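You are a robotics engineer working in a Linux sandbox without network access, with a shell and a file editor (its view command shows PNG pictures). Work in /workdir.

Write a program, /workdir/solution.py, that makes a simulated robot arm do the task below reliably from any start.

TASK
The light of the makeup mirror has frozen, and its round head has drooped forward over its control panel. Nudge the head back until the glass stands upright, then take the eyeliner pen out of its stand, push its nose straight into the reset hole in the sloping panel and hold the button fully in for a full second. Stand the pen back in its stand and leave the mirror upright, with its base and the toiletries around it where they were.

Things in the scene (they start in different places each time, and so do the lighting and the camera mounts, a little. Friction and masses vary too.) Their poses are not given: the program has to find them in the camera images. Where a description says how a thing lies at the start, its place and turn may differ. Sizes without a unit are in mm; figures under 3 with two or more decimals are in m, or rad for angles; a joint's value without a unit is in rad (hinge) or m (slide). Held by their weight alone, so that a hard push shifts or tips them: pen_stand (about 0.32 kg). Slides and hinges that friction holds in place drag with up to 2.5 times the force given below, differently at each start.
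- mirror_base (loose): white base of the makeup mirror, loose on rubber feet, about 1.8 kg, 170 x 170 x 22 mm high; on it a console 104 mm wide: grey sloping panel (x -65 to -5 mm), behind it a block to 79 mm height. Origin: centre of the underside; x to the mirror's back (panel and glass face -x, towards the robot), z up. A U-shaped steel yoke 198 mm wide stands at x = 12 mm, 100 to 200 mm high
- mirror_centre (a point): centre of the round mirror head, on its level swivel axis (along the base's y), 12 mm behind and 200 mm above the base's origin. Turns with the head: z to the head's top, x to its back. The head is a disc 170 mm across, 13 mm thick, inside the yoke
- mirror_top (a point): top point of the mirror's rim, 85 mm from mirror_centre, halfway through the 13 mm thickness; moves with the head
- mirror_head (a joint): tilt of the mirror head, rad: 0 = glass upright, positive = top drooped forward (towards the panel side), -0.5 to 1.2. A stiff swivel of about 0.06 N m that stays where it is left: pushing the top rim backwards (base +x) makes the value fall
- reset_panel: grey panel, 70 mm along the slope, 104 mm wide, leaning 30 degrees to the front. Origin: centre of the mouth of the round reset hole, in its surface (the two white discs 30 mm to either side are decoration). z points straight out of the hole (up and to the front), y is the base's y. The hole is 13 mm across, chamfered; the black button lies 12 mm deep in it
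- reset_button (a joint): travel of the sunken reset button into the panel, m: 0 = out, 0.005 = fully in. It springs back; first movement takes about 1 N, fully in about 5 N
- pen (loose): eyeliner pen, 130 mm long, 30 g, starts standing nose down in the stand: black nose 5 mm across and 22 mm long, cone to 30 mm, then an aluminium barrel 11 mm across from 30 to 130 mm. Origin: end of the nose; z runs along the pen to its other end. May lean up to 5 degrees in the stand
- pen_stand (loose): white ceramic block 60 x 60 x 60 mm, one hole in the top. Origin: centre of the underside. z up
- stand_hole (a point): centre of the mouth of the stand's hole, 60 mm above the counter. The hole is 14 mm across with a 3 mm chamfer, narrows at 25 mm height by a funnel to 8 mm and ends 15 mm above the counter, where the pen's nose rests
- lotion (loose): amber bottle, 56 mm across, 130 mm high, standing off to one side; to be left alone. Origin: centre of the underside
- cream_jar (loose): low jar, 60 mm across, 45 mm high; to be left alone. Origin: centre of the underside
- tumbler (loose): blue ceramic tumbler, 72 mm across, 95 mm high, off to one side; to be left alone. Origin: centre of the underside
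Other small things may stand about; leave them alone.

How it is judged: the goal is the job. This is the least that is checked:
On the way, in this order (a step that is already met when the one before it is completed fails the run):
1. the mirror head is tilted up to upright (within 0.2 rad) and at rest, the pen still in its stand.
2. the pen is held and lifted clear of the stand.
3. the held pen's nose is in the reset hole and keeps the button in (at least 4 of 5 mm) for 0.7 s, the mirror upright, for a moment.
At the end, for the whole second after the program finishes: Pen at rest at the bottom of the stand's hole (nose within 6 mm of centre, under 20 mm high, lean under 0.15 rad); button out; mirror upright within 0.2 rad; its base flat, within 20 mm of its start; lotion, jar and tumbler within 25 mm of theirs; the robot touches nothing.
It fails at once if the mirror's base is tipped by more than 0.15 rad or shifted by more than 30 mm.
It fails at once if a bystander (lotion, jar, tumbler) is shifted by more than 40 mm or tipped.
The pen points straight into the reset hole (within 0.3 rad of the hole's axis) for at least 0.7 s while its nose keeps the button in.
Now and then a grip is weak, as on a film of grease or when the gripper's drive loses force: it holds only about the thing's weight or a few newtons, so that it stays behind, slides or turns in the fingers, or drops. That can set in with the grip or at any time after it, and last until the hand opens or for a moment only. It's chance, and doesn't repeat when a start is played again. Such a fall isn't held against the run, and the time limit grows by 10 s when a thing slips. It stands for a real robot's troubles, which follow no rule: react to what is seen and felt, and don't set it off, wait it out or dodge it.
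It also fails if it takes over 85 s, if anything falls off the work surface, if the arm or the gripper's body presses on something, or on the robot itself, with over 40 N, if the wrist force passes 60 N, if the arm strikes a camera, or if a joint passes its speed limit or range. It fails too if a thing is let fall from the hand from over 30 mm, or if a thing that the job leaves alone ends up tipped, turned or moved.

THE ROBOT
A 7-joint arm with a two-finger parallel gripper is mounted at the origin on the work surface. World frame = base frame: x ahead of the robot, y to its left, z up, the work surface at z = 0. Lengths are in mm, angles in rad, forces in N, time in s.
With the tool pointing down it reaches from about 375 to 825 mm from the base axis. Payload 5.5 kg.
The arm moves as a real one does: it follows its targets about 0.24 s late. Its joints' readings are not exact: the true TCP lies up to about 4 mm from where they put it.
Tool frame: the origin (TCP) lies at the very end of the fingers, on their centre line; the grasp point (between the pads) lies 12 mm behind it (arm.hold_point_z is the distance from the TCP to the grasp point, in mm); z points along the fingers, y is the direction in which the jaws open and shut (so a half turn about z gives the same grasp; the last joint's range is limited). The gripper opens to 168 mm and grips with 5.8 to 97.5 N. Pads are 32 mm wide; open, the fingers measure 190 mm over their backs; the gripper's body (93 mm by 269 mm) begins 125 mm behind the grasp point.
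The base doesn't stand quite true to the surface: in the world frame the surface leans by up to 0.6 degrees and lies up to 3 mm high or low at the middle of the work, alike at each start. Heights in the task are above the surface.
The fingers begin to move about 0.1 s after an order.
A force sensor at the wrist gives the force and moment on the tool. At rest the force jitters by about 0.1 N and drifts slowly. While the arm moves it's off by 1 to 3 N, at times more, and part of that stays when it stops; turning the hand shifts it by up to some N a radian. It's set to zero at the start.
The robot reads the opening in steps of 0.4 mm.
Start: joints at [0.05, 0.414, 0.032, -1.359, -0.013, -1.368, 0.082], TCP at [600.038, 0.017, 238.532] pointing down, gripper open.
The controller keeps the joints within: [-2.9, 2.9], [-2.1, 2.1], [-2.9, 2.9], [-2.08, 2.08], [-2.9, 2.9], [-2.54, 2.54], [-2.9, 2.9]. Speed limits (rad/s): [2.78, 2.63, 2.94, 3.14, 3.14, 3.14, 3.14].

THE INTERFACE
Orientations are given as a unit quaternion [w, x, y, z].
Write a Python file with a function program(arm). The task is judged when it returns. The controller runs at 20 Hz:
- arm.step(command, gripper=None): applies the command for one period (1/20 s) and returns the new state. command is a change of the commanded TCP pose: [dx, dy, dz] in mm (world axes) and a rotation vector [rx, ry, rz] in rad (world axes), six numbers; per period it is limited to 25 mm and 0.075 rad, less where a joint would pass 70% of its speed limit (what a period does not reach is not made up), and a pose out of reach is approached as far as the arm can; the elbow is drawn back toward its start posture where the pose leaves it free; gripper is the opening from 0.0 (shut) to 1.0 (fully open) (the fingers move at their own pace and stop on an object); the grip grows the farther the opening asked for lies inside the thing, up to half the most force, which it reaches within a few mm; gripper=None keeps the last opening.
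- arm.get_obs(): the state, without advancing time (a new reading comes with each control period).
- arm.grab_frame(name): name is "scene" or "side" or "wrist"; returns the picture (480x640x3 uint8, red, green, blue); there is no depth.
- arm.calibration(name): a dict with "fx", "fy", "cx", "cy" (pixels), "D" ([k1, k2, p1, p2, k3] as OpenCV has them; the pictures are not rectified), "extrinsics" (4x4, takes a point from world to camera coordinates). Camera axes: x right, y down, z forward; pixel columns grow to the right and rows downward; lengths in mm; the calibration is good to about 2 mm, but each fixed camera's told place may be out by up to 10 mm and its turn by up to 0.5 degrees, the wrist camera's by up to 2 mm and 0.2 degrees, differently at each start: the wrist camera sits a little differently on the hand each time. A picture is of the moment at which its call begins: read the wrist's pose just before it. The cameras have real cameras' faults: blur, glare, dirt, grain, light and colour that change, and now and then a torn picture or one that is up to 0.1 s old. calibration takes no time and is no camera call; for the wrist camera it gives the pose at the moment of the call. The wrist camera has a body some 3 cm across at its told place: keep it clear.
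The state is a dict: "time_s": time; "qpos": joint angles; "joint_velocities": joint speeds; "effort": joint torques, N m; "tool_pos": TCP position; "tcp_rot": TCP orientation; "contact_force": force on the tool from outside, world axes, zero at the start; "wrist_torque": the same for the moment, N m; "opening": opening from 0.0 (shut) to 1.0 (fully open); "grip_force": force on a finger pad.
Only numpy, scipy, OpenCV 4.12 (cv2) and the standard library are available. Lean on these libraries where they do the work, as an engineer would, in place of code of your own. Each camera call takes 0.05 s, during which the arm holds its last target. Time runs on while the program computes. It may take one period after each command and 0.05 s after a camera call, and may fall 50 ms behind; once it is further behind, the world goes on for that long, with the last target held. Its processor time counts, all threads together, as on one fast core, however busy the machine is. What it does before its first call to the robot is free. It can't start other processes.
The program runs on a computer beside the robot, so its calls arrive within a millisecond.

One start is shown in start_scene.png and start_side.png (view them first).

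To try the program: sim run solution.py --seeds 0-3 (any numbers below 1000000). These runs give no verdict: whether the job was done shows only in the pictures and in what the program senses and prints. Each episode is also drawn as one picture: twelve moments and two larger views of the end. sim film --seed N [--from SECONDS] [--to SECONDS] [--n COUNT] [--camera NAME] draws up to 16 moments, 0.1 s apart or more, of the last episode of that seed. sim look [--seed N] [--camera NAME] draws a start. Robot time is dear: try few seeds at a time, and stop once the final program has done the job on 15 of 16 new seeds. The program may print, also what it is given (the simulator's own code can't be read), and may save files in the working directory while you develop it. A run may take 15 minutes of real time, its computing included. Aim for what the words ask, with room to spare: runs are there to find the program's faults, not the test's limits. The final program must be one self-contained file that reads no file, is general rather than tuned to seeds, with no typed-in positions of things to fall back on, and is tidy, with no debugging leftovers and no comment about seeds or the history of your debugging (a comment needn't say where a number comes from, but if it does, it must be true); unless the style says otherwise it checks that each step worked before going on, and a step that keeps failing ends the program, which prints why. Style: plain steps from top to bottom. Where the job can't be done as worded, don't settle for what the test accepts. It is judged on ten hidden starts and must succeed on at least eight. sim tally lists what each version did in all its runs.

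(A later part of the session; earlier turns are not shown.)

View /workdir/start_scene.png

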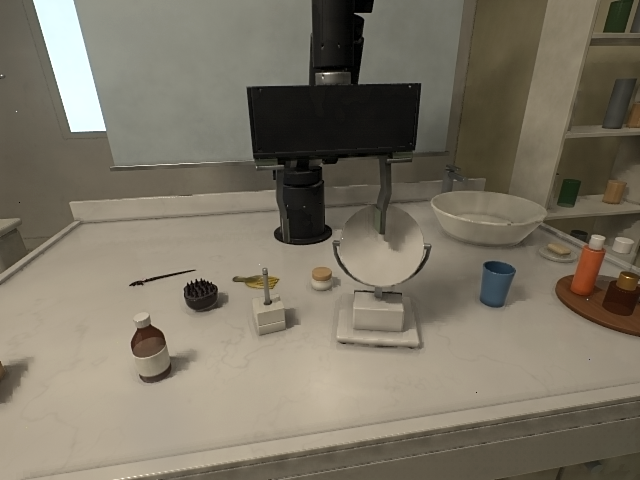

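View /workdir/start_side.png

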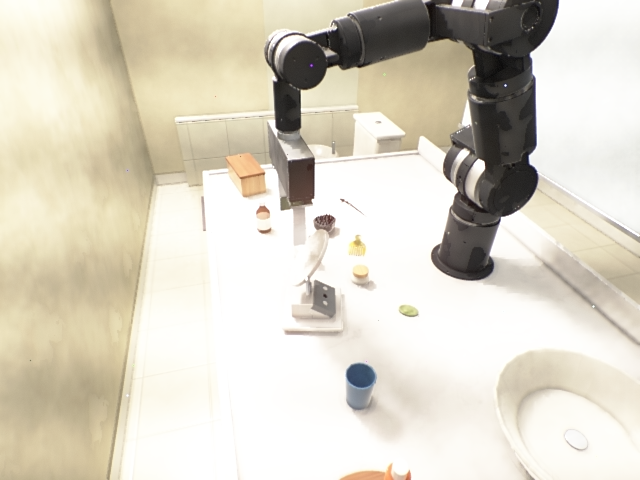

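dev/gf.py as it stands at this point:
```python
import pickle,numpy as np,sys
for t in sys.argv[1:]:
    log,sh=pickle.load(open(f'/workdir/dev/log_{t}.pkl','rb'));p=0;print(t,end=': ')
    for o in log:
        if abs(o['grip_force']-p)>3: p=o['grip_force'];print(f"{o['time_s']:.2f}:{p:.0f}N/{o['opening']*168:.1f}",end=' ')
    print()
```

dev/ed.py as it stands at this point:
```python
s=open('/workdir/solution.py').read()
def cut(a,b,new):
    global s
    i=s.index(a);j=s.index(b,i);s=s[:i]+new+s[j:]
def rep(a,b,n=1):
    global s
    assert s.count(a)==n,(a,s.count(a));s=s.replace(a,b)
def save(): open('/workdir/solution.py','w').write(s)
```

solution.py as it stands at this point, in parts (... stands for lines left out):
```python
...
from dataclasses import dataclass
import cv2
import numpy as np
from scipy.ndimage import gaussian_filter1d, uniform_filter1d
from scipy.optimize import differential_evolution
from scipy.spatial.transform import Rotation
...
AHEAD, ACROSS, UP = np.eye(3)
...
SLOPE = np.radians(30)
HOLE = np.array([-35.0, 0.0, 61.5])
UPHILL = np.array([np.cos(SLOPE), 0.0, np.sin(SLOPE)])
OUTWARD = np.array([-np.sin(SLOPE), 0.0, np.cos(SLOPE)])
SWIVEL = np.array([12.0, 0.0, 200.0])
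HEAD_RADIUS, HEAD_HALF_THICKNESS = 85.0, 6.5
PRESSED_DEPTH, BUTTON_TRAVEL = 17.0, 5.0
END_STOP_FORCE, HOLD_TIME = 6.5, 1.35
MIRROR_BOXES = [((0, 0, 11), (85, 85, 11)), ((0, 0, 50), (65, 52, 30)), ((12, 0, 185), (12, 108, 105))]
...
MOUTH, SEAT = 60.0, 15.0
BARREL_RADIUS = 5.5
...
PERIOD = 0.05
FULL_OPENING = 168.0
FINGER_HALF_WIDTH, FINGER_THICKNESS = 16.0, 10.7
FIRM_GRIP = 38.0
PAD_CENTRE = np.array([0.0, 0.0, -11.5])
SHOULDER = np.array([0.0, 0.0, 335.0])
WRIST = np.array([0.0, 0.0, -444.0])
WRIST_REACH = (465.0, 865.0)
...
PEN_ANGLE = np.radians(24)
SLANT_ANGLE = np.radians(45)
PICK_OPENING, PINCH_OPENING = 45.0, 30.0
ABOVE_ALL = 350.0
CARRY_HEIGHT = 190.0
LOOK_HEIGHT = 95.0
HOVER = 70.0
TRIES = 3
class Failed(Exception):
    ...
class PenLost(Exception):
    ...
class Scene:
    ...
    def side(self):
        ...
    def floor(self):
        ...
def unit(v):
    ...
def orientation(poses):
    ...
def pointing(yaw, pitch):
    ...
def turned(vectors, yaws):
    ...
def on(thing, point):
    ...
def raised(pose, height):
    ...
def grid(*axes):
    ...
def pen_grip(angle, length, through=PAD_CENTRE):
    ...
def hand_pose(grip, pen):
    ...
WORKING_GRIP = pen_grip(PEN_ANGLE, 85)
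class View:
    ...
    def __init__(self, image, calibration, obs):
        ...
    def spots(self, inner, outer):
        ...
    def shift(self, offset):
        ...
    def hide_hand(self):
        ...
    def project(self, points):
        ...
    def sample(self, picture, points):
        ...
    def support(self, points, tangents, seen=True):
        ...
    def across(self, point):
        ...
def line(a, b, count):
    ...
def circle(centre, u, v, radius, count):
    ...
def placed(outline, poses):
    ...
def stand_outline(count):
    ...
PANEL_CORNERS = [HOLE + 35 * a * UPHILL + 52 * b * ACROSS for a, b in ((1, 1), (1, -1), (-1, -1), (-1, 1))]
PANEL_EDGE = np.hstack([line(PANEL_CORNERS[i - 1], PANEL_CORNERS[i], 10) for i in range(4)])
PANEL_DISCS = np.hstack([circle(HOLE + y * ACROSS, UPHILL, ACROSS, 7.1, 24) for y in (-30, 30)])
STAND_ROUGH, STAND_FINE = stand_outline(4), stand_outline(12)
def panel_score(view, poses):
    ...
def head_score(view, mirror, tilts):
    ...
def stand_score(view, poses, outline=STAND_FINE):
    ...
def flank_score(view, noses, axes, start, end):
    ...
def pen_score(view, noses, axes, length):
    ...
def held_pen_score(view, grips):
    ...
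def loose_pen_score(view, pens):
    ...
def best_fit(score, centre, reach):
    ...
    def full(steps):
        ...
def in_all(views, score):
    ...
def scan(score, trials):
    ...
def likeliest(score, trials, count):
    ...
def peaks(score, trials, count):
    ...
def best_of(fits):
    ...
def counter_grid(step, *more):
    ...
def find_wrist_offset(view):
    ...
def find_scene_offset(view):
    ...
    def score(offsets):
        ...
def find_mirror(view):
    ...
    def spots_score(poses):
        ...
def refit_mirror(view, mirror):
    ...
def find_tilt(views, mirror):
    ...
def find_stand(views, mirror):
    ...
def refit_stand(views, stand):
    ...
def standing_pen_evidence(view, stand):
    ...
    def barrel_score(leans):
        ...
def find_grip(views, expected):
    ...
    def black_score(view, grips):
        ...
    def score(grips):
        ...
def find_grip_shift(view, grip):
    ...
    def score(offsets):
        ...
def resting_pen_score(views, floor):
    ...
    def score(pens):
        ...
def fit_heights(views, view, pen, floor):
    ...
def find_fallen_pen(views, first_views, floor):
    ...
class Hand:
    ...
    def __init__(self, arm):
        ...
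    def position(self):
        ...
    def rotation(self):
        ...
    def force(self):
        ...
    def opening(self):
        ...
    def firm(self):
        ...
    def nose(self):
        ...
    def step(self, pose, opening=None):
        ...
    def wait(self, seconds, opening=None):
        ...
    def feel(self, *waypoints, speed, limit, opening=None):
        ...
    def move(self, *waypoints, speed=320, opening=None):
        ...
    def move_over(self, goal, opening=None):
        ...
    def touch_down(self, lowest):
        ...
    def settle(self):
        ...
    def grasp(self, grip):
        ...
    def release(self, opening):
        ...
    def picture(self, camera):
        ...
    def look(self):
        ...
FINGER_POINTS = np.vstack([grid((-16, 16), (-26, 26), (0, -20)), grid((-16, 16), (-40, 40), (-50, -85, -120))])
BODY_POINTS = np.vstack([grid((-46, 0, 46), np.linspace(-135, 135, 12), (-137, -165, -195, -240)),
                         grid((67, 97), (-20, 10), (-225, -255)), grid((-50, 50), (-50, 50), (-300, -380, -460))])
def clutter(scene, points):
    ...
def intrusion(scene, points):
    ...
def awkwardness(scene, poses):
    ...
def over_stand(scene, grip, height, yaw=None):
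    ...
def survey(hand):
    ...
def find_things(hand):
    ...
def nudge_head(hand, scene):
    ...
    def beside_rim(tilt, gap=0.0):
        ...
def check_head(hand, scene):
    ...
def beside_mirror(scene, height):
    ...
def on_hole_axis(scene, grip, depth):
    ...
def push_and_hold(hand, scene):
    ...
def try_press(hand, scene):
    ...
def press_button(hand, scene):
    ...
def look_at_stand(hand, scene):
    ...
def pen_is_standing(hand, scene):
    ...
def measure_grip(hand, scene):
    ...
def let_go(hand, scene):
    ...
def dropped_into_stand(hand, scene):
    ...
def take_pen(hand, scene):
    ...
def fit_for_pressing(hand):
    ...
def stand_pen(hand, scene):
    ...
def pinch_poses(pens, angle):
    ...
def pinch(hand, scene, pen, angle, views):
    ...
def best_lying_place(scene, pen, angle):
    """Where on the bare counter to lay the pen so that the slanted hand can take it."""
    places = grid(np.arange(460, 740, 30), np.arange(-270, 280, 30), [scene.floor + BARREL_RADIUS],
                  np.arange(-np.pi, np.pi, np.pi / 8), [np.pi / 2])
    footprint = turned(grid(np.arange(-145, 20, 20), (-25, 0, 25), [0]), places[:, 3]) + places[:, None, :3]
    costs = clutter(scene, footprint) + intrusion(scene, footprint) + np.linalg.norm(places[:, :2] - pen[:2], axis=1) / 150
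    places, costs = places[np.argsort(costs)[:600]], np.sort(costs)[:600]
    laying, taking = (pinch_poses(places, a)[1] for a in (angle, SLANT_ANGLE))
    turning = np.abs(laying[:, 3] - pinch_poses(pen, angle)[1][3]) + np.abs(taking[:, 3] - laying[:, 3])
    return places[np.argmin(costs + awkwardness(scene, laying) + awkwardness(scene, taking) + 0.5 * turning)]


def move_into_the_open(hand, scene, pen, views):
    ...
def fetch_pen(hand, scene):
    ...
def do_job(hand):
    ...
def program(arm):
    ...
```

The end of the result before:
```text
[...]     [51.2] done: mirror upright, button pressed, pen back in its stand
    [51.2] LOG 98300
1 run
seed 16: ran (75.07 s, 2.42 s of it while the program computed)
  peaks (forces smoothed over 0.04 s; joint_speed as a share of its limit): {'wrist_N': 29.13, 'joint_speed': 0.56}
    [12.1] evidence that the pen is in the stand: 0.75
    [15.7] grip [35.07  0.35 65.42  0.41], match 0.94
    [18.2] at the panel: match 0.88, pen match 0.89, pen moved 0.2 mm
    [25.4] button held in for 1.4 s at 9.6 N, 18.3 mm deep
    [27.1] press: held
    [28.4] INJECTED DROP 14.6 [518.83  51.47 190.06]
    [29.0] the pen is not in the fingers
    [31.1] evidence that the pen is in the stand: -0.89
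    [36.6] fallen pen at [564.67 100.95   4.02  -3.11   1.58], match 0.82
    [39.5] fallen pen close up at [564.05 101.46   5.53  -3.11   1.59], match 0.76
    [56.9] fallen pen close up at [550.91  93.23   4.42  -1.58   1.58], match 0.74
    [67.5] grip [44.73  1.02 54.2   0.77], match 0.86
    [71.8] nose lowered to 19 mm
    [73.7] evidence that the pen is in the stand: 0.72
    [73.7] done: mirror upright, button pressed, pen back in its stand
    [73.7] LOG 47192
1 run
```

```bash
cd /workdir/dev; python3 gf.py 25250; cd ..; awk 'length>120{print FILENAME": "FNR": "length}' solution.py; python3 -m pyflakes solution.py 2>&1 | head; wc -l solution.py; sed -n '1,95p;255,420p' solution.py
```

```bash
cd /workdir; sed -n '420,900p' solution.py
```

```text
25250: 14.62:12N/10.7 14.68:49N/10.0 15.78:0N/11.8 15.88:49N/9.6 21.66:0N/14.4 24.86:12N/10.7 24.91:49N/10.0 27.09:15N/10.3 27.14:7N/10.7 37.61:0N/15.5 40.76:12N/10.7 40.81:49N/10.0 62.57:0N/14.7 
solution.py: 346: 127
solution.py: 689: 122
solution.py: 732: 121
solution.py: 928: 123
1014 solution.py
"""Set a drooped makeup mirror upright and press its reset button with the eyeliner pen.

Things are found by matching their outlines to the edges in the camera pictures.
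Lengths are in mm, angles in rad, forces in N.
  A thing's pose is (x, y, z, yaw).
  A hand pose is (x, y, z, yaw, pitch): at pitch 0 the fingers point down, and a positive
  pitch swings them towards the heading given by yaw.
  A grip is (x, y, z, angle): the pen's nose in the tool frame, and the angle by which the
  pen points away from the tool's z towards its x.
  A loose pen is (x, y, z, yaw, pitch): its nose, and where it points, as for the hand.
The steps of the job are in do_job, at the end.
"""
from dataclasses import dataclass

import cv2
import numpy as np
from scipy.ndimage import gaussian_filter1d, uniform_filter1d
from scipy.optimize import differential_evolution
from scipy.spatial.transform import Rotation

cv2.setNumThreads(1)

AHEAD, ACROSS, UP = np.eye(3)

# The mirror, in the frame of its base
SLOPE = np.radians(30)
HOLE = np.array([-35.0, 0.0, 61.5])
UPHILL = np.array([np.cos(SLOPE), 0.0, np.sin(SLOPE)])
OUTWARD = np.array([-np.sin(SLOPE), 0.0, np.cos(SLOPE)])
SWIVEL = np.array([12.0, 0.0, 200.0])
HEAD_RADIUS, HEAD_HALF_THICKNESS = 85.0, 6.5
PRESSED_DEPTH, BUTTON_TRAVEL = 17.0, 5.0
END_STOP_FORCE, HOLD_TIME = 6.5, 1.35
MIRROR_BOXES = [((0, 0, 11), (85, 85, 11)), ((0, 0, 50), (65, 52, 30)), ((12, 0, 185), (12, 108, 105))]

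# The stand: heights of its mouth and of the bottom of its hole
MOUTH, SEAT = 60.0, 15.0
BARREL_RADIUS = 5.5

# The robot
PERIOD = 0.05
FULL_OPENING = 168.0
FINGER_HALF_WIDTH, FINGER_THICKNESS = 16.0, 10.7
FIRM_GRIP = 38.0
PAD_CENTRE = np.array([0.0, 0.0, -11.5])
SHOULDER = np.array([0.0, 0.0, 335.0])
WRIST = np.array([0.0, 0.0, -444.0])
WRIST_REACH = (465.0, 865.0)

# The elbow cannot fold enough to tilt the hand by the panel's full slope, so the pen is held at an angle.
PEN_ANGLE = np.radians(24)
SLANT_ANGLE = np.radians(45)
PICK_OPENING, PINCH_OPENING = 45.0, 30.0
ABOVE_ALL = 350.0
CARRY_HEIGHT = 190.0
LOOK_HEIGHT = 95.0
HOVER = 70.0
TRIES = 3


class Failed(Exception):
    """A step cannot be completed."""


class PenLost(Exception):
    """The pen is no longer between the fingers."""


@dataclass
class Scene:
    """What has been learnt about the things on the counter."""
    mirror: np.ndarray
    tilt: float
    stand: np.ndarray
    first_views: list
    pressed: bool = False

    @property
    def side(self):
        """+1 if the stand is to the left of the mirror, -1 if to the right."""
        return np.sign(self.stand[1] - self.mirror[1])

    @property
    def floor(self):
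        """The height of the counter."""
        return (self.stand[2] + self.mirror[2]) / 2


# ---------------------------------------------------------------- geometry

def unit(v):
    return v / np.linalg.norm(v, axis=-1, keepdims=True)


def orientation(poses):
                      for face in (-1, 1)])
    return view.support(points @ frame.T + mirror[:3], np.hstack([tangents, tangents]) @ frame.T, seen)


def stand_score(view, poses, outline=STAND_FINE):
    edges, faces = outline
    eye = turned((view.eye - poses[:, :3])[:, None], -poses[:, 3])[:, 0]
    first, second = (eye @ normals.T > (edges[0] * normals).sum(1) for normals in faces)
    return view.support(*placed(edges, poses), first | second)


def flank_score(view, noses, axes, start, end):
    """Support for the pen's two flanks between two distances from its nose; axes point from the nose to the top."""
    stations = np.linspace(start, end, 12)[:, None]
    spine = noses[:, None] + stations * axes[:, None]
    flank = np.interp(stations, [22, 30], [2.5, BARREL_RADIUS]) * unit(np.cross(axes, noses - view.eye))[:, None]
    return view.support(np.hstack([spine + flank, spine - flank]), axes[:, None])


def pen_score(view, noses, axes, length):
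    """Support for the black nose, its rounded tip, and the barrel up to `length`."""
    sight = unit(noses - view.eye)
    side = unit(np.cross(axes, sight))[:, None]
    along = np.cross(sight[:, None], side)
    t = np.linspace(-0.8, 0.8, 5)[:, None]
    tip = view.support((noses + 2.5 * axes)[:, None] + 2.5 * (np.sin(t) * side - np.cos(t) * along),
                       np.cos(t) * side + np.sin(t) * along)
    black = view.sample(view.dark, noses[:, None] + np.linspace(2, 21, 8)[:, None] * axes[:, None]).mean(1)
    return (0.15 * tip + 0.25 * black + 0.25 * flank_score(view, noses, axes, 3, 20)
            + 0.35 * flank_score(view, noses, axes, 33, length))


def held_pen_score(view, grips):
    directions = np.c_[np.sin(grips[:, 3]), np.zeros(len(grips)), np.cos(grips[:, 3])]
    return pen_score(view, view.tcp + view.tool.apply(grips[:, :3]), -view.tool.apply(directions), 58)


def loose_pen_score(view, pens):
    return pen_score(view, pens[:, :3], -pointing(pens[:, 3], pens[:, 4]), 127)


# ---------------------------------------------------------------- finding things

def best_fit(score, centre, reach):
    """The parameters within `reach` of `centre` that score highest, and their score."""
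    centre, reach = np.array(centre, float), np.array(reach, float)
    loose = reach > 0

    def full(steps):
        trials = np.tile(centre, (len(steps), 1))
        trials[:, loose] += steps * reach[loose]
        return trials

    fit = differential_evolution(lambda steps: -score(full(steps.T)), [(-1, 1)] * loose.sum(),
                                 x0=np.zeros(loose.sum()), popsize=20, maxiter=30, tol=0.003, recombination=0.9,
                                 vectorized=True, updating="deferred", polish=False, rng=0)
    return full(fit.x[None])[0], -fit.fun


def in_all(views, score):
    return lambda trials: np.mean([score(view, trials) for view in views], 0)


def scan(score, trials):
    return np.concatenate([score(part) for part in np.array_split(trials, len(trials) // 2000 + 1)])


def likeliest(score, trials, count):
    return trials[np.argsort(-scan(score, trials))[:count]]


def peaks(score, trials, count):
    """The best few trials that lie apart from each other."""
    scores, found = scan(score, trials), []
    for _ in range(count):
        found.append(trials[np.argmax(scores)])
        scores[np.linalg.norm(trials[:, :2] - found[-1][:2], axis=1) < 15] = -np.inf
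    return found


def best_of(fits):
    return max(fits, key=lambda fit: fit[1])


def counter_grid(step, *more):
    """Trial poses all over the part of the counter that the arm can work on."""
    return grid(np.arange(320, 820, step), np.arange(-380, 380, step), *more)


def find_wrist_offset(view):
    """How far to the side of their true place the wrist camera sees the shut fingers."""
    backs = np.hstack([line(np.array([16, y, -2]), np.array([16, y, -44]), 30) for y in (-FINGER_THICKNESS, FINGER_THICKNESS)])
    points, tangents = backs @ view.tool.as_matrix().T
    offsets = np.arange(-5, 5, 0.1)
    shifts = view.tool.apply(offsets[:, None] * ACROSS)[:, None]
    return offsets[np.argmax(view.support(view.tcp + points + shifts, tangents))]


def find_scene_offset(view):
    """How far from their true place a fixed camera sees the ends of the fingers."""
    edges = []
    for y in np.array([-1, 1]) * (view.gap + FINGER_THICKNESS):
        corners = np.array([(-16, y, -46), (-16, y, 0), (16, y, 0), (16, y, -46)])
        edges += [line(a, b, 12) for a, b in zip(corners, corners[1:])]
    edges = np.hstack(edges)
    near_side = edges[0, :, 1] * view.tool.inv().apply(view.eye - view.tcp)[1] > 0
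    points, tangents = edges @ view.tool.as_matrix().T
    directions = view.across(view.tcp)

    def score(offsets):
        return view.support(view.tcp + points + (offsets @ directions)[:, None], tangents, 1 + near_side)

    steps = np.arange(-24, 25)
    return best_fit(score, peaks(score, grid(steps, steps), 1)[0], [2, 2])[0] @ directions


def find_mirror(view):
    """Try the panel's outline wherever two light spots lie as far apart as its discs."""
    spots = view.spots(2, 5) * view.free
    discs = HOLE + np.outer([30, -30], ACROSS)

    def spots_score(poses):
        return view.sample(spots, turned(discs, poses[:, 3]) + poses[:, None, :3]).min(1)

    trials = likeliest(spots_score, counter_grid(3, [0], np.arange(-0.8, 0.81, 0.08)), 15000)
    score = in_all([view], panel_score)
    return best_of(best_fit(score, pose, [6, 6, 0, 0.15]) for pose in peaks(score, trials, 3))


def refit_mirror(view, mirror):
    """The whole panel gives place and turn; the spacing of its two sharp discs gives the distance."""
    pose, score = best_fit(in_all([view], panel_score), mirror, [9, 9, 4, 0.06])
    pose, _ = best_fit(lambda poses: view.support(*placed(PANEL_DISCS, poses)), pose, [2, 2, 5, 0])
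    return pose, score


def find_tilt(views, mirror):
    tilts = np.arange(-0.5, 1.2, 0.01)
    scores = gaussian_filter1d(np.mean([head_score(view, mirror, tilts) for view in views], 0), 2)
    return tilts[np.argmax(scores)], scores.max()


def find_stand(views, mirror):
    """Try the block's outline wherever there is a dark spot that could be its hole."""
    places = counter_grid(4, [mirror[2]])
    places = places[np.linalg.norm(places[:, :2] - mirror[:2], axis=1) > 140]
    mouths = places[:, None] + MOUTH * UP
    darkness = -np.mean([view.sample(view.spots(3, 8) * view.free, mouths)[:, 0] for view in views], 0)
    places = places[darkness > np.percentile(darkness, 88)]
    yaws = np.arange(12) * np.pi / 24
    trials = np.c_[np.repeat(places, len(yaws), 0), np.tile(yaws, len(places))]
    candidates = peaks(in_all(views, lambda view, poses: stand_score(view, poses, STAND_ROUGH)), trials, 4)
    return best_of(best_fit(in_all(views, stand_score), pose, [6, 6, 5, 0.15]) for pose in candidates)


def refit_stand(views, stand):
    steps = np.arange(-16, 17, 1.5)
    start = peaks(in_all(views[:1], stand_score), stand + grid(steps, steps, [0], [-0.1, 0, 0.1]), 1)[0]
    return best_fit(in_all(views, stand_score), start, [6, 6, 7, 0.1])


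def standing_pen_evidence(view, stand):
    """Support for a barrel rising from the stand, less that for the part of the hole's rim which it would hide."""
    def barrel_score(leans):
        axes = unit(np.c_[leans, np.ones(len(leans))])
        return flank_score(view, stand[:3] + 30 * UP - 15 * axes, axes, 58, 127)
```

```text
        return flank_score(view, stand[:3] + 30 * UP - 15 * axes, axes, 58, 127)

    away = unit((stand[:3] - view.eye) * [1, 1, 0])
    rim = circle(stand[:3] + MOUTH * UP, away, np.cross(UP, away), 8, 60)[:, np.arange(-4, 5)]
    rim_score = view.support(rim[0] + np.arange(-2, 2.1, 0.5)[:, None, None] * away, rim[1]).max()
    return best_fit(barrel_score, [0, 0], [0.1, 0.1])[1] - rim_score


def find_grip(views, expected):
    """Search all the ways in which the pen can lie between the flat pads; in doubt, it has not turned."""
    angle, aside, length, y = grid(np.arange(-0.6, 1.7, 0.06), np.arange(-24, 25, 2), np.arange(45, 145, 3), [-1, 1]).T
    s, c = np.sin(angle), np.cos(angle)
    trials = np.c_[length * s + aside * c, y, PAD_CENTRE[2] + length * c - aside * s, angle]

    def black_score(view, grips):
        inside_nose = grips[:, :3] + 5 * unit(PAD_CENTRE - grips[:, :3])
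        return view.sample(view.dark, (view.tcp + view.tool.apply(inside_nose))[:, None])[:, 0]

    def score(grips):
        return in_all(views, held_pen_score)(grips) - np.minimum(0.4 * np.abs(grips[:, 3] - expected[3]), 0.06)

    candidates = [expected, *peaks(score, likeliest(in_all(views, black_score), trials, 8000), 2)]
    return best_of(best_fit(score, grip, [4, 3, 4, 0.1]) for grip in candidates)


def find_grip_shift(view, grip):
    """How far the held pen has moved across the wrist camera's picture since `grip` was measured."""
    sight = view.tool.inv().apply(view.tcp - view.eye) + grip[:3]
    directions = np.array([[*unit(np.cross(ACROSS, sight)), 0], [*ACROSS, 0]])

    def score(offsets):
        return held_pen_score(view, grip + offsets @ directions)

    start = peaks(score, grid(np.arange(-24, 24.1, 0.5), np.arange(-1, 1.1, 0.5)), 1)[0]
    offsets, match = best_fit(score, start, [0.5, 0.5])
    return offsets @ directions, match


def resting_pen_score(views, floor):
    """A score for loose pens that keeps both ends above the counter and, in doubt, on it."""
    def score(pens):
        ends = pens[:, 2] + np.outer([0, 130], np.cos(pens[:, 4])) - floor - BARREL_RADIUS
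        return in_all(views, loose_pen_score)(pens) - np.maximum(0.001 * ends, -0.05 * ends).sum(0)

    return score


def fit_heights(views, view, pen, floor):
    """Slide the pen's two ends along their lines of sight in `view` until all the views agree."""
    heights = floor + BARREL_RADIUS + grid(np.arange(0, 70, 3), np.arange(0, 130, 3))
    noses, tops = (end + ((z - end[2]) / (view.eye[2] - end[2]))[:, None] * (view.eye - end)
                   for end, z in zip((pen[:3], pen[:3] - 130 * pointing(*pen[3:])), heights.T))
    d = unit(noses - tops)
    trials = np.c_[noses, np.arctan2(d[:, 1], d[:, 0]), np.arccos(-d[:, 2])]
    score = resting_pen_score(views, floor)
    return best_fit(score, peaks(score, trials, 1)[0], [5, 5, 4, 0.06, 0.08])


def find_fallen_pen(views, first_views, floor):
    """Look for a black nose and a barrel that were not there at the start."""
    candidates = []
    yaws = np.arange(-np.pi, np.pi, 0.05)
    places = counter_grid(2.5, [floor + BARREL_RADIUS])
    for now, before in zip(views, first_views):
        spots = likeliest(lambda p: (now.sample(now.dark, p[:, None]) - before.sample(before.dark, p[:, None]))[:, 0],
                          places, 400)
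        pens = np.c_[np.repeat(spots, len(yaws), 0), np.tile(grid(yaws, [np.pi / 2]), (len(spots), 1))]
        pens[:, :3] += 4 * pointing(pens[:, 3], pens[:, 4])
        for pen in peaks(lambda p: loose_pen_score(now, p) - loose_pen_score(before, p), pens, 2):
            candidates.append(fit_heights(views, now, pen, floor))
    return best_of((pen, score - 0.5 * in_all(first_views, loose_pen_score)(pen[None])[0]) for pen, score in candidates)


# ---------------------------------------------------------------- the hand

class Hand:
    """Moves the hand through poses and keeps watch on the force and on the pen."""

    def __init__(self, arm):
        self.arm = arm
        self.obs = arm.get_obs()
        self.pose = np.r_[self.position, 0.0, 0.0]
        self.sent = self.position, self.rotation
        self.grip = None
        self.wrist_offset, self.scene_offset = 0.0, np.zeros(3)

    @property
    def position(self):
        return np.array(self.obs["tool_pos"])

    @property
    def rotation(self):
        return Rotation.from_quat(self.obs["tcp_rot"], scalar_first=True)

    @property
    def force(self):
        return np.array(self.obs["contact_force"])

    @property
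    def opening(self):
        return self.obs["opening"] * FULL_OPENING

    @property
    def firm(self):
        return self.obs["grip_force"] > FIRM_GRIP

    @property
    def nose(self):
        return self.position + self.rotation.apply(self.grip[:3])

    def step(self, pose, opening=None):
        position, rotation = self.sent
        shift, turn = pose[:3] - position, (orientation(pose) * rotation.inv()).as_rotvec()
        share = 1 / max(1, np.linalg.norm(shift) / 24, np.linalg.norm(turn) / 0.074)
        self.obs = self.arm.step(share * np.r_[shift, turn], None if opening is None else opening / FULL_OPENING)
        self.sent = position + share * shift, Rotation.from_rotvec(share * turn) * rotation
        self.pose = pose
        if self.grip is not None and self.opening < 5:
            self.grip = None
            raise PenLost

    def wait(self, seconds, opening=None):
        for _ in range(round(seconds / PERIOD)):
            self.step(self.pose, opening)

    def feel(self, *waypoints, speed, limit, opening=None):
        """Follow waypoints; stop and return False as soon as the force grows by `limit`."""
        poses = np.array([self.pose, *waypoints])
        legs = np.diff(poses, axis=0)
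        times = np.maximum(np.linalg.norm(legs[:, :3], axis=1) / speed, np.linalg.norm(legs[:, 3:], axis=1) / 1.25)
        times = np.r_[0, np.cumsum(times)]
        ticks = np.arange(-3, times[-1] / PERIOD + 4) * PERIOD
        path = uniform_filter1d([np.interp(ticks, times, p) for p in poses.T], 7, mode="nearest").T
        rest = self.force
        for pose in [*path[1:], *[poses[-1]] * 3]:
            self.step(pose, opening)
            if np.linalg.norm(self.force - rest) > limit and np.linalg.norm(self.force) > np.linalg.norm(rest):
                self.step(np.r_[self.position, pose[3:]])
                return False
        return True

    def move(self, *waypoints, speed=320, opening=None):
        if not self.feel(*waypoints, speed=speed, limit=20, opening=opening):
            raise Failed("the hand ran into something")

    def move_over(self, goal, opening=None):
        """Go to a pose by way of a height that clears everything on the counter."""
        leave, arrive = (raised(pose, np.clip(250 - pose[2], 0, 100)) for pose in (self.pose, goal))
        start, end = (np.r_[pose[:2], ABOVE_ALL, pose[3], 0] for pose in (self.pose, goal))
        self.move(leave, start, end, arrive, goal, opening=opening)

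    def touch_down(self, lowest):
        """Creep down until something is felt, or to the pose `lowest`, and take the weight off again."""
        self.wait(0.2)
        rest = self.force
        if not self.feel(lowest, speed=6, limit=2.5):
            for _ in range(20):
                if np.linalg.norm(self.force - rest) < 2:
                    break
                self.step(raised(self.pose, 0.1))

    def settle(self):
        """Come to rest at the pose, making up whatever part of the commands the controller dropped."""
        for _ in range(TRIES):
            self.wait(0.3)
            off = np.linalg.norm(self.position - self.pose[:3])
            if off < 5 and (self.rotation * orientation(self.pose).inv()).magnitude() < 0.03:
                return
            self.wait(0.3)
            self.sent = self.position, self.rotation
            self.wait(0.4)
        raise Failed("the arm cannot reach a pose that the job needs")

    def grasp(self, grip):
        """Shut the fingers on the pen, and again if they do not take a firm hold."""
        for attempt in range(TRIES):
            if attempt:
                print(f"weak grip of {self.obs['grip_force']:.0f} N, gripping again")
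                self.release(25)
            self.wait(0.55, opening=0)
            if not 7 < self.opening < 14:
                raise PenLost
            if self.firm:
                break
        self.grip = grip

    def release(self, opening):
        self.grip = None
        self.wait(0.4, opening)

    def picture(self, camera):
        calibration, obs = self.arm.calibration(camera), self.arm.get_obs()
        return View(self.arm.grab_frame(camera), calibration, obs)

    def look(self):
        self.settle()
        view = self.picture("wrist")
        view.shift(view.tool.apply(self.wrist_offset * ACROSS))
        return view.hide_hand()


# ---------------------------------------------------------------- room for the hand

FINGER_POINTS = np.vstack([grid((-16, 16), (-26, 26), (0, -20)), grid((-16, 16), (-40, 40), (-50, -85, -120))])
BODY_POINTS = np.vstack([grid((-46, 0, 46), np.linspace(-135, 135, 12), (-137, -165, -195, -240)),
                         grid((67, 97), (-20, 10), (-225, -255)), grid((-50, 50), (-50, 50), (-300, -380, -460))])


def clutter(scene, points):
    """How many of each row of points may lie in a low thing: none of the first views shows bare counter there."""
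    bare = 0
    for view in scene.first_views:
        plain = cv2.erode(np.float32(view.energy < 0.004) * view.free, np.ones((13, 13)))
        bare = np.maximum(bare, view.sample(plain, points))
    return ((1 - bare) * (points[..., 2] < 145)).sum(1)


def intrusion(scene, points):
    """How far, in sum, each row of points comes inside a margin around the mirror and the stand."""
    total = 0
    for thing, boxes in ((scene.mirror, MIRROR_BOXES), (scene.stand, [((0, 0, 30), (30, 30, 30))])):
        local = (points - thing[:3]) @ Rotation.from_euler("z", thing[3]).as_matrix()
        for centre, half in boxes:
            total = total + np.maximum(0, 12 - (np.abs(local - centre) - half).max(-1)).sum(1)
    return total


def awkwardness(scene, poses):
    """A cost for each hand pose: 0 with room all round, huge when out of reach."""
    frames = orientation(poses).as_matrix().swapaxes(1, 2)
    fingers, body = (poses[:, None, :3] + points @ frames for points in (FINGER_POINTS, BODY_POINTS))
    wrist = poses[:, :3] + WRIST @ frames - SHOULDER
    reach = np.linalg.norm(wrist, axis=1)
    twist = np.abs(poses[:, 3] - np.arctan2(wrist[:, 1], wrist[:, 0]))
    unreachable = (reach < WRIST_REACH[0]) | (reach > WRIST_REACH[1]) | (twist > 2.45)
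    return 1e4 * unreachable + 0.1 * intrusion(scene, fingers) + intrusion(scene, body) + clutter(scene, body)


def over_stand(scene, grip, height, yaw=None):
    """The hand pose with the pen upright on the stand's axis and its nose at `height`.

    Unless a yaw is given, the hand leans away from the mirror, or as near to that as there is room.
    """
    if yaw is None:
        swings = np.arange(-10, 11) * 0.15
        yaws = scene.side * np.pi / 2 + swings
        costs = [awkwardness(scene, np.array([over_stand(scene, grip, h, y) for y in yaws])) for h in (SEAT, 115)]
        yaw = yaws[np.argmin(sum(costs) + 2 * np.abs(swings))]
    return hand_pose(grip, np.r_[scene.stand[:3] + height * UP, yaw, 0])


# ---------------------------------------------------------------- steps at the mirror

def survey(hand):
    """Picture the counter from above, fingers open, and from the robot's side, fingers shut."""
    hand.move(raised(hand.pose, 60), np.r_[hand.pose[:2], 370, hand.pose[3], 0])
    hand.move([550, 0, 370, 0, 0], opening=FULL_OPENING)
    from_above = hand.look()
    hand.move([430, 0, 390, 0, 0.44], opening=0)
    return [from_above, hand.look()]


def find_things(hand):
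    for _ in range(TRIES):
        views = survey(hand)
        hand.wrist_offset = find_wrist_offset(hand.picture("wrist"))
        mirror, mirror_match = find_mirror(views[1])
        tilt, tilt_match = find_tilt(views, mirror)
        stand, stand_match = find_stand(views, mirror)
        print(f"mirror match {mirror_match:.2f}, tilt {tilt:.2f} (match {tilt_match:.2f}), stand match {stand_match:.2f}")
        if mirror_match > 0.4 and tilt_match > 0.2 and stand_match > 0.3:
            return Scene(mirror, tilt, stand, views)
    raise Failed("the mirror and the pen stand were not both found")


def nudge_head(hand, scene):
    """Lead the top of the rim along its arc to upright with the side of the shut fingers.

    The fingers rise faster than the rim, so that friction helps it round instead of jamming it.
    """
    way = np.sign(scene.tilt)

    def beside_rim(tilt, gap=0.0):
        top, back = np.cos(tilt) * UP - np.sin(tilt) * AHEAD, np.sin(tilt) * UP + np.cos(tilt) * AHEAD
        rim = SWIVEL + HEAD_RADIUS * top - way * HEAD_HALF_THICKNESS * back
        below = 12 + (22 + 1.6 * gap) * abs(np.sin(tilt))
        return np.r_[on(scene.mirror, rim - way * (FINGER_HALF_WIDTH + gap) * AHEAD - below * UP), scene.mirror[3], 0]

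    start = beside_rim(scene.tilt, 20)
    hand.move(np.r_[start[:2], 330, start[3:]], start, opening=0)
    hand.wait(0.3)
    arc = [beside_rim(tilt) for tilt in np.linspace(scene.tilt, -0.02 * way, 8)]
    if not hand.feel(*arc, speed=40, limit=9):
        print("the head resisted the nudge")
    clear = beside_rim(0, 30)
    hand.move(clear, np.r_[clear[:2], 315, clear[3:]], speed=200)


def check_head(hand, scene):
    """Measure the mirror afresh from the front; True if the glass stands upright."""
    hand.move(np.r_[on(scene.mirror, [-90, 0, 315]), scene.mirror[3], 0.3])
    view = hand.look()
    mirror, match = refit_mirror(view, scene.mirror)
    if match > 0.4:
        scene.mirror = mirror
    scene.tilt, tilt_match = find_tilt([view], scene.mirror)
    print(f"head tilt {scene.tilt:.2f} (match {tilt_match:.2f}, panel {match:.2f})")
    return abs(scene.tilt) < 0.11 and tilt_match > 0.15


def beside_mirror(scene, height):
    """A waypoint in front of the mirror, on the stand's side, where the hand can turn freely."""
    return np.r_[on(scene.mirror, [-70, 180 * scene.side, height]), (scene.mirror[3] + scene.side * np.pi / 2) / 2, -0.2]


def on_hole_axis(scene, grip, depth):
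    """The hand pose with the nose `depth` inside the reset hole."""
    pitch = np.clip(SLOPE - grip[3], 0, 0.14) + grip[3]
    return hand_pose(grip, np.r_[on(scene.mirror, HOLE - depth * OUTWARD), scene.mirror[3], pitch])


def push_and_hold(hand, scene):
    """Push in until the button's end stop is felt, and stay there. Returns "held", "blocked" or "slipped"."""
    mouth = on(scene.mirror, HOLE)
    inward = mouth - on(scene.mirror, HOLE + OUTWARD)
    rest, held, deepest = hand.force, 0.0, PRESSED_DEPTH + 9
    for _ in range(round(12 / PERIOD)):
        depth, push = (hand.nose - mouth) @ inward, (rest - hand.force) @ inward
        in_hole = depth > PRESSED_DEPTH - 8
        if not in_hole and np.linalg.norm(hand.force - rest) > 5:
            return "blocked"
        if in_hole and push > 2.5:
            deepest = min(deepest, depth + BUTTON_TRAVEL + 2.5)
        if depth > deepest:
            return "slipped"
        held = held + PERIOD if push > END_STOP_FORCE else 0.0
        if held > HOLD_TIME:
            print(f"button held in for {held:.1f} s at {push:.1f} N, {depth:.1f} mm deep")
            return "held"
        speed = np.interp(push, [0.8, 1.8, 5, 8.5, 10, 17], [8, 4, 2, 0, 0, -4])
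        hand.step(hand.pose + np.r_[speed * PERIOD * inward, 0, 0])
    return "slipped"


def try_press(hand, scene):
    """From in front of the hole: check the pen, aim, press and draw back. Returns how it went."""
    view = hand.look()
    shift, pen_match = find_grip_shift(view, hand.grip)
    mirror, panel_match = refit_mirror(view, scene.mirror)
    print(f"at the panel: match {panel_match:.2f}, pen match {pen_match:.2f}, pen moved {np.linalg.norm(shift):.1f} mm")
    if pen_match < 0.35 or np.linalg.norm(shift) > 2.5 or not hand.firm:
        return "slipped"
    if panel_match < 0.4:
        return "panel not seen"
    scene.mirror, hand.grip = mirror, hand.grip + shift

    hand.move(on_hole_axis(scene, hand.grip, -22), speed=120)
    outcome = "blocked"
    if hand.feel(on_hole_axis(scene, hand.grip, -6), speed=40, limit=6):
        hand.wait(0.25)
        outcome = push_and_hold(hand, scene)
    scene.pressed = outcome == "held"
    hand.move(on_hole_axis(scene, hand.grip, -8), speed=60)
    hand.move(on_hole_axis(scene, hand.grip, -HOVER), speed=150)
    return outcome


def press_button(hand, scene):
    """Carry the pen to the panel, press, and carry it back over the stand."""
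    hover = on_hole_axis(scene, hand.grip, -HOVER)
    hand.move(raised(hand.pose, 20), beside_mirror(scene, CARRY_HEIGHT), raised(hover, 8), hover, speed=240)
    for _ in range(2):
        outcome = try_press(hand, scene)
        print(f"press: {outcome}")
        if outcome in ("held", "slipped"):
            break
    hand.move(raised(hand.pose, 8), beside_mirror(scene, CARRY_HEIGHT), over_stand(scene, hand.grip, 115), speed=240)


# ---------------------------------------------------------------- steps at the stand

def look_at_stand(hand, scene):
    """Measure the stand afresh; returns the wrist and scene views, both aligned to the fingers."""
    for _ in range(TRIES):
        wrist, fixed = hand.look(), hand.picture("scene")
        if hand.grip is None:
            hand.scene_offset = find_scene_offset(fixed)
        fixed.shift(hand.scene_offset)
        views = [wrist, fixed.hide_hand()]
        stand, match = refit_stand(views, scene.stand)
        if match > 0.28:
            scene.stand = stand
            return views
    raise Failed("the pen stand is not where it was")


def pen_is_standing(hand, scene):
    evidence = np.mean([standing_pen_evidence(view, scene.stand) for view in look_at_stand(hand, scene)])
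    print(f"evidence that the pen is in the stand: {evidence:.2f}")
    return evidence > -0.15


def measure_grip(hand, scene):
    """Measure how the pen lies in the fingers; False if its nose is not to be seen."""
    for _ in range(2):
        grip, match = find_grip(look_at_stand(hand, scene), hand.grip)
        print(f"grip {grip.round(2)}, match {match:.2f}")
        as_expected = np.linalg.norm(grip[:3] - hand.grip[:3]) < 7
        if match > (0.5 if as_expected else 0.6):
            hand.grip = grip
            return True
    return False


def let_go(hand, scene):
    hand.release(PICK_OPENING)
    hand.move(raised(hand.pose, 70), over_stand(scene, WORKING_GRIP, LOOK_HEIGHT), speed=200)


def dropped_into_stand(hand, scene):
    """Whether a pen that has just been lost is in the stand; it can be only if it was lost over it."""
    if np.linalg.norm(hand.position[:2] - scene.stand[:2]) > 40:
        return False
    let_go(hand, scene)
    return pen_is_standing(hand, scene)


def take_pen(hand, scene):
    """Lift the pen out of the stand; if its nose does not come out, lower it again and return False."""
    seated = over_stand(scene, WORKING_GRIP, SEAT, hand.pose[3])
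    hand.move(raised(seated, 65), seated, speed=120, opening=PICK_OPENING)
    hand.wait(0.15)
    hand.grasp(WORKING_GRIP)
    hand.move(raised(seated, LOOK_HEIGHT - SEAT), speed=120)
    if measure_grip(hand, scene):
        return True
    hand.feel(raised(seated, 3), speed=12, limit=4)
    let_go(hand, scene)
    return False


def fit_for_pressing(hand):
    error = hand.grip - WORKING_GRIP
    return hand.firm and abs(error[3]) < 0.14 and np.linalg.norm(error[:3]) < 14


def stand_pen(hand, scene):
    """Lower the pen, however it now lies in the fingers, into the stand and let go."""
    for _ in range(TRIES + 1):
        if not measure_grip(hand, scene):
            hand.move(raised(hand.pose, 20))
            continue
        ready = over_stand(scene, hand.grip, LOOK_HEIGHT)
        if np.abs(ready[3:] - hand.pose[3:]).max() > 0.2:
            hand.move(raised(ready, 20), ready)
            continue
        near, outside, inside, seated = (raised(ready, height - LOOK_HEIGHT)
                                         for height in (MOUTH + 20, MOUTH + 5, MOUTH - 4, SEAT + 3))
        hand.move(near, outside, speed=80)
        hand.wait(0.15)
        if hand.feel(inside, speed=9, limit=4):
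            hand.feel(seated, speed=35, limit=6)
        hand.wait(0.15)
        height = hand.nose[2] - scene.stand[2]
        print(f"nose lowered to {height:.0f} mm")
        if height < SEAT + 20:
            let_go(hand, scene)
            return
        hand.move(ready, speed=100)
    raise Failed("the pen could not be put into the stand")


# ---------------------------------------------------------------- picking up a fallen pen

def pinch_poses(pens, angle):
    """The grip on a fallen pen's middle with the lowest corner of the pads, and the hand poses for it."""
    lowest = FINGER_HALF_WIDTH * abs(np.cos(angle)) - PAD_CENTRE[2] * abs(np.sin(angle))
    down = np.sign(angle) * np.array([-np.cos(angle), 0, np.sin(angle)])
    grip = pen_grip(angle, 76, PAD_CENTRE + (lowest - 7) * down)
    pens = np.array(pens, float)
    if angle < 0:
```

```bash
cd /workdir/dev; python3 - <<'E'
from ed import *
rep('''    backs = np.hstack([line(np.array([16, y, -2]), np.array([16, y, -44]), 30) for y in (-FINGER_THICKNESS, FINGER_THICKNESS)])
''','''    backs = np.hstack([line(*grid([FINGER_HALF_WIDTH], [y], (-2, -44)), 30)
                       for y in (-FINGER_THICKNESS, FINGER_THICKNESS)])
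''')
rep('''        corners = np.array([(-16, y, -46), (-16, y, 0), (16, y, 0), (16, y, -46)])
''','''        corners = np.array([(x * FINGER_HALF_WIDTH, y, z) for x, z in ((-1, -46), (-1, 0), (1, 0), (1, -46))])
''')
rep('''hand.wrist_offset = find_wrist_offset(hand.picture("wrist"))''','''hand.wrist_offset = np.median([find_wrist_offset(hand.picture("wrist")) for _ in range(3)])''')
rep('''print(f"mirror match {mirror_match:.2f}, tilt {tilt:.2f} (match {tilt_match:.2f}), stand match {stand_match:.2f}")''','''print(f"head tilt {tilt:.2f} (match {tilt_match:.2f}, panel {mirror_match:.2f}, stand {stand_match:.2f})")''')
rep('''    return np.r_[on(scene.mirror, [-70, 180 * scene.side, height]), (scene.mirror[3] + scene.side * np.pi / 2) / 2, -0.2]
''','''    half_turned = (scene.mirror[3] + scene.side * np.pi / 2) / 2
    return np.r_[on(scene.mirror, [-70, 180 * scene.side, height]), half_turned, -0.2]
''')
rep('''    costs = clutter(scene, footprint) + intrusion(scene, footprint) + np.linalg.norm(places[:, :2] - pen[:2], axis=1) / 150
''','''    distance = np.linalg.norm(places[:, :2] - pen[:2], axis=1)
    costs = clutter(scene, footprint) + intrusion(scene, footprint) + distance / 150
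''')
rep("np.percentile(darkness, 88)","np.percentile(darkness, 80)")
cut("PRESSED_DEPTH, BUTTON_TRAVEL","class Failed",'''PRESSED_DEPTH, BUTTON_TRAVEL = 17.0, 5.0
# Centres and half sizes of boxes around the base, the console and the upright head with its yoke
MIRROR_BOXES = [((0, 0, 11), (85, 85, 11)), ((0, 0, 50), (65, 52, 30)), ((12, 0, 185), (12, 108, 105))]

# The stand (heights of its mouth and of the bottom of its hole) and the pen
MOUTH, SEAT = 60.0, 15.0
BARREL_RADIUS = 5.5

# The robot
PERIOD = 0.05
FULL_OPENING = 168.0
FINGER_HALF_WIDTH, FINGER_THICKNESS = 16.0, 10.7
PAD_CENTRE = np.array([0.0, 0.0, -11.5])    # tool frame
WRIST = np.array([0.0, 0.0, -444.0])        # tool frame
SHOULDER = np.array([0.0, 0.0, 335.0])
WRIST_REACH = (465.0, 865.0)                # usable distances from shoulder to wrist

# How the job is done
PEN_ANGLE = np.radians(24)      # pen to fingers: the elbow cannot fold enough to tilt the hand by the full slope
SLANT_ANGLE = np.radians(45)    # pen to fingers when it is picked up from the counter
PICK_OPENING, PINCH_OPENING = 45.0, 30.0
FIRM_GRIP = 38.0                # a pad force below this means that the grip is weak
END_STOP_FORCE = 6.5            # more than the button's spring can push back with
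HOLD_TIME = 1.35
ABOVE_ALL = 350.0               # fingertip height that clears the mirror
CARRY_HEIGHT = 190.0            # fingertip height between stand and panel
LOOK_HEIGHT = 95.0              # nose height for pictures over the stand
HOVER = 70.0                    # nose distance from the reset hole for pictures at the panel
TRIES = 3


''')
save()
E
cd ..; awk 'length>120{print FILENAME": "FNR": "length}' solution.py; sed -n '/^def pinch_poses/,$p' solution.py; sim run solution.py --seeds 100-107
```

```text
def pinch_poses(pens, angle):
    """The grip on a fallen pen's middle with the lowest corner of the pads, and the hand poses for it."""
    lowest = FINGER_HALF_WIDTH * abs(np.cos(angle)) - PAD_CENTRE[2] * abs(np.sin(angle))
    down = np.sign(angle) * np.array([-np.cos(angle), 0, np.sin(angle)])
    grip = pen_grip(angle, 76, PAD_CENTRE + (lowest - 7) * down)
    pens = np.array(pens, float)
    if angle < 0:
        pens[..., 3] += np.pi
        pens[..., 4] *= -1
    bearing = np.arctan2(pens[..., 1], pens[..., 0])
    pens[..., 3] = bearing + (pens[..., 3] - bearing + np.pi) % (2 * np.pi) - np.pi
    return grip, hand_pose(grip, pens)


def pinch(hand, scene, pen, angle, views):
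    """From just above a fallen pen: take a closer look, feel for the surface under it, and grip it."""
    near = hand.look()
    pen, _ = best_fit(resting_pen_score([near, near, *views], scene.floor), pen, [8, 8, 4, 0.12, 0.05])
    match = loose_pen_score(near, pen[None])[0]
    print(f"fallen pen close up at {pen.round(2)}, match {match:.2f}")
    if match < 0.3:
        raise PenLost
    grip, pose = pinch_poses(pen, angle)
    hand.move(raised(pose, 35), raised(pose, 8), speed=70)
    hand.touch_down(raised(pose, -4))
    grip[:3] = hand.rotation.inv().apply(pen[:3] - hand.position)
    hand.grasp(grip)


def best_lying_place(scene, pen, angle):
    """Where on the bare counter to lay the pen so that the slanted hand can take it."""
    places = grid(np.arange(460, 740, 30), np.arange(-270, 280, 30), [scene.floor + BARREL_RADIUS],
                  np.arange(-np.pi, np.pi, np.pi / 8), [np.pi / 2])
    footprint = turned(grid(np.arange(-145, 20, 20), (-25, 0, 25), [0]), places[:, 3]) + places[:, None, :3]
    distance = np.linalg.norm(places[:, :2] - pen[:2], axis=1)
    costs = clutter(scene, footprint) + intrusion(scene, footprint) + distance / 150
    places, costs = places[np.argsort(costs)[:600]], np.sort(costs)[:600]
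    laying, taking = (pinch_poses(places, a)[1] for a in (angle, SLANT_ANGLE))
    turning = np.abs(laying[:, 3] - pinch_poses(pen, angle)[1][3]) + np.abs(taking[:, 3] - laying[:, 3])
    return places[np.argmin(costs + awkwardness(scene, laying) + awkwardness(scene, taking) + 0.5 * turning)]


def move_into_the_open(hand, scene, pen, views):
    """Pinch a fallen pen in whatever way there is room for, and lay it down again; returns where."""
    angles = np.radians([sign * a for sign in (1, -1) for a in range(45, 136, 15)])
    costs = [awkwardness(scene, pinch_poses([pen], a)[1])[0] + 2 * abs(np.cos(a)) + (a < 0) for a in angles]
    if min(costs) > 30:
        raise Failed("the pen fell where the hand cannot get at it")
    angle = angles[np.argmin(costs)]
    hand.move_over(raised(pinch_poses(pen, angle)[1], 55), opening=PINCH_OPENING)
    pinch(hand, scene, pen, angle, views)
    place = best_lying_place(scene, pen, angle)
    down = pinch_poses(place, angle)[1]
    hand.move_over(raised(down, 35))
    hand.move(raised(down, 8), speed=70)
    hand.touch_down(raised(down, -4))
    hand.release(PINCH_OPENING)
    return place


def fetch_pen(hand, scene):
    """Pick a fallen pen up with the hand slanted, so that it can be turned upright, and bring it over the stand."""
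    views = survey(hand)
    pen, match = find_fallen_pen(views, scene.first_views, scene.floor)
    print(f"fallen pen at {pen.round(2)}, match {match:.2f}")
    if match < 0.2:
        raise Failed("the fallen pen was not found")
    if awkwardness(scene, pinch_poses([pen], SLANT_ANGLE)[1])[0] > 3:
        pen, views = move_into_the_open(hand, scene, pen, views), []
    above = raised(pinch_poses(pen, SLANT_ANGLE)[1], 55)
    if np.linalg.norm(above[:2] - hand.pose[:2]) < 30 and abs(above[3] - hand.pose[3]) < 0.1:
        hand.move(raised(hand.pose, 55), above)
    else:
        hand.move_over(above, opening=PINCH_OPENING)
    pinch(hand, scene, pen, SLANT_ANGLE, views)
    hand.move_over(over_stand(scene, hand.grip, 105))


# ---------------------------------------------------------------- the job

def do_job(hand):
    # 1. Find the mirror and the pen stand.
    scene = find_things(hand)

    # 2. Nudge the head upright.
    for _ in range(TRIES):
        nudge_head(hand, scene)
        if check_head(hand, scene):
            break
    else:
        raise Failed("the mirror's head does not stand upright")

    # 3. Go to the pen.
    look_pose = over_stand(scene, WORKING_GRIP, LOOK_HEIGHT)
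    hand.move(beside_mirror(scene, 280), raised(look_pose, 30), look_pose, opening=PICK_OPENING)
    in_stand = pen_is_standing(hand, scene)

    # 4. Take it, press the button and stand it back. After a slip, carry on from where the pen is.
    for _ in range(2 * TRIES):
        try:
            if not in_stand:
                fetch_pen(hand, scene)
                stand_pen(hand, scene)
            elif take_pen(hand, scene):
                if fit_for_pressing(hand):
                    press_button(hand, scene)
                stand_pen(hand, scene)
            in_stand = pen_is_standing(hand, scene)
        except PenLost:
            print("the pen is not in the fingers")
            in_stand = dropped_into_stand(hand, scene)
        if in_stand and scene.pressed:
            return
    raise Failed("the pen kept slipping" if scene.pressed else "the button could not be pressed")


def program(arm):
    try:
        do_job(Hand(arm))
        print("done: mirror upright, button pressed, pen back in its stand")
    except Failed as reason:
        print(f"stopped: {reason}")
seed 100: ran (38.5 s, 1.25 s of it while the program computed)
  peaks (forces smoothed over 0.04 s; joint_speed as a share of its limit): {'wrist_N': 11.29, 'joint_speed': 0.54}
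  printed:
    head tilt 0.66 (match 0.42, panel 0.90, stand 0.70)
    head tilt -0.02 (match 0.35, panel 0.88)
    evidence that the pen is in the stand: 0.37
    grip [34.99  0.17 62.91  0.42], match 0.73
    at the panel: match 1.00, pen match 0.84, pen moved 1.4 mm
    button held in for 1.4 s at 9.6 N, 14.8 mm deep
    press: held
    grip [34.71  0.12 62.8   0.41], match 0.78
    nose lowered to 19 mm
    evidence that the pen is in the stand: 0.51
    done: mirror upright, button pressed, pen back in its stand
seed 101: ran (53.36 s, 1.86 s of it while the program computed)
  peaks (forces smoothed over 0.04 s; joint_speed as a share of its limit): {'wrist_N': 18.31, 'joint_speed': 0.54}
  printed:
    head tilt 0.65 (match 0.36, panel 0.95, stand 0.60)
    head tilt 0.04 (match 0.32, panel 0.86)
    evidence that the pen is in the stand: 0.72
    grip [34.96  0.28 65.85  0.4 ], match 0.94
    at the panel: match 0.93, pen match 0.88, pen moved 0.1 mm
    press: slipped
    grip [35.29  0.32 65.21  0.4 ], match 0.93
    nose lowered to 19 mm
    evidence that the pen is in the stand: 0.62
    grip [35.27  0.09 67.46  0.42], match 0.94
    at the panel: match 0.95, pen match 0.86, pen moved 1.4 mm
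    button held in for 1.4 s at 9.9 N, 17.4 mm deep
    press: held
    grip [33.61  0.37 69.67  0.42], match 0.94
    nose lowered to 19 mm
    evidence that the pen is in the stand: 0.68
    done: mirror upright, button pressed, pen back in its stand
seed 102: ran (38.31 s, 1.36 s of it while the program computed)
  peaks (forces smoothed over 0.04 s; joint_speed as a share of its limit): {'wrist_N': 11.79, 'joint_speed': 0.54}
  printed:
    head tilt 0.60 (match 0.27, panel 0.86, stand 0.64)
    head tilt -0.04 (match 0.42, panel 0.85)
    evidence that the pen is in the stand: 0.56
    grip [33.87  0.21 63.65  0.4 ], match 0.82
    at the panel: match 0.85, pen match 0.78, pen moved 0.1 mm
    button held in for 1.4 s at 9.1 N, 18.2 mm deep
    press: held
    grip [33.8   0.28 63.71  0.4 ], match 0.84
    nose lowered to 19 mm
    evidence that the pen is in the stand: 0.42
    done: mirror upright, button pressed, pen back in its stand
seed 103: ran (37.28 s, 1.33 s of it while the program computed)
  peaks (forces smoothed over 0.04 s; joint_speed as a share of its limit): {'wrist_N': 17.33, 'joint_speed': 0.54}
  printed:
    head tilt 0.54 (match 0.27, panel 0.95, stand 0.66)
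    head tilt 0.05 (match 0.41, panel 0.91)
    evidence that the pen is in the stand: 0.33
    grip [35.82  0.37 64.7   0.38], match 0.77
    at the panel: match 0.91, pen match 0.72, pen moved 0.0 mm
    button held in for 1.4 s at 17.2 N, 18.2 mm deep
    press: held
    grip [36.83  0.32 64.63  0.38], match 0.78
    nose lowered to 19 mm
    evidence that the pen is in the stand: 0.48
    done: mirror upright, button pressed, pen back in its stand
seed 104: ran (37.5 s, 1.25 s of it while the program computed)
  peaks (forces smoothed over 0.04 s; joint_speed as a share of its limit): {'wrist_N': 10.4, 'joint_speed': 0.54}
  printed:
    head tilt 0.60 (match 0.40, panel 0.86, stand 0.68)
    head tilt -0.01 (match 0.44, panel 0.80)
    evidence that the pen is in the stand: 0.72
    grip [34.25  0.18 65.69  0.41], match 0.83
    at the panel: match 0.92, pen match 0.86, pen moved 0.1 mm
    button held in for 1.4 s at 9.9 N, 15.9 mm deep
    press: held
    grip [34.57  0.2  69.12  0.38], match 0.83
    nose lowered to 19 mm
    evidence that the pen is in the stand: 0.51
    done: mirror upright, button pressed, pen back in its stand
seed 105: ran (53.42 s, 1.82 s of it while the program computed)
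  peaks (forces smoothed over 0.04 s; joint_speed as a share of its limit): {'wrist_N': 10.79, 'joint_speed': 0.54}
  printed:
    head tilt 0.51 (match 0.42, panel 0.94, stand 0.62)
    head tilt -0.03 (match 0.45, panel 0.88)
    evidence that the pen is in the stand: 0.75
    grip [33.78  0.16 63.33  0.39], match 0.88
    at the panel: match 0.93, pen match 0.50, pen moved 2.9 mm
    press: slipped
    grip [33.79  0.15 63.53  0.39], match 0.86
    nose lowered to 19 mm
    evidence that the pen is in the stand: 0.69
    grip [33.43  0.16 65.99  0.41], match 0.89
    at the panel: match 0.90, pen match 0.57, pen moved 0.1 mm
    button held in for 1.4 s at 9.8 N, 20.6 mm deep
    press: held
    grip [33.39  0.2  65.79  0.4 ], match 0.87
    nose lowered to 19 mm
    evidence that the pen is in the stand: 0.79
    done: mirror upright, button pressed, pen back in its stand
seed 106: ran (37.8 s, 1.3 s of it while the program computed)
  peaks (forces smoothed over 0.04 s; joint_speed as a share of its limit): {'wrist_N': 10.66, 'joint_speed': 0.54}
  printed:
    head tilt 0.50 (match 0.29, panel 0.94, stand 0.74)
    head tilt -0.03 (match 0.43, panel 0.82)
    evidence that the pen is in the stand: 0.69
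    grip [33.33 -0.13 62.17  0.37], match 0.72
    at the panel: match 0.93, pen match 0.82, pen moved 0.7 mm
    button held in for 1.4 s at 9.9 N, 18.0 mm deep
    press: held
    grip [33.28 -0.17 62.99  0.38], match 0.78
    nose lowered to 19 mm
    evidence that the pen is in the stand: 0.70
    done: mirror upright, button pressed, pen back in its stand
seed 107: ran (37.88 s, 1.38 s of it while the program computed)
  peaks (forces smoothed over 0.04 s; joint_speed as a share of its limit): {'wrist_N': 12.27, 'joint_speed': 0.54}
  printed:
    head tilt 0.73 (match 0.32, panel 0.93, stand 0.62)
    head tilt -0.04 (match 0.31, panel 0.86)
    evidence that the pen is in the stand: 0.27
    grip [34.32  0.1  63.85  0.41], match 0.75
    at the panel: match 0.94, pen match 0.64, pen moved 0.5 mm
    button held in for 1.4 s at 9.5 N, 17.2 mm deep
    press: held
    grip [34.22  0.12 63.79  0.41], match 0.78
    nose lowered to 19 mm
    evidence that the pen is in the stand: 0.25
    done: mirror upright, button pressed, pen back in its stand
seed 100 drawn, picture: /workdir/pics/film_60_100.png
seed 101 drawn, picture: /workdir/pics/film_60_101.png
seed 102 drawn, picture: /workdir/pics/film_60_102.png
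seed 103 drawn, picture: /workdir/pics/film_60_103.png
seed 104 drawn, picture: /workdir/pics/film_60_104.png
seed 105 drawn, picture: /workdir/pics/film_60_105.png
seed 106 drawn, picture: /workdir/pics/film_60_106.png
seed 107 drawn, picture: /workdir/pics/film_60_107.png
8 run
```

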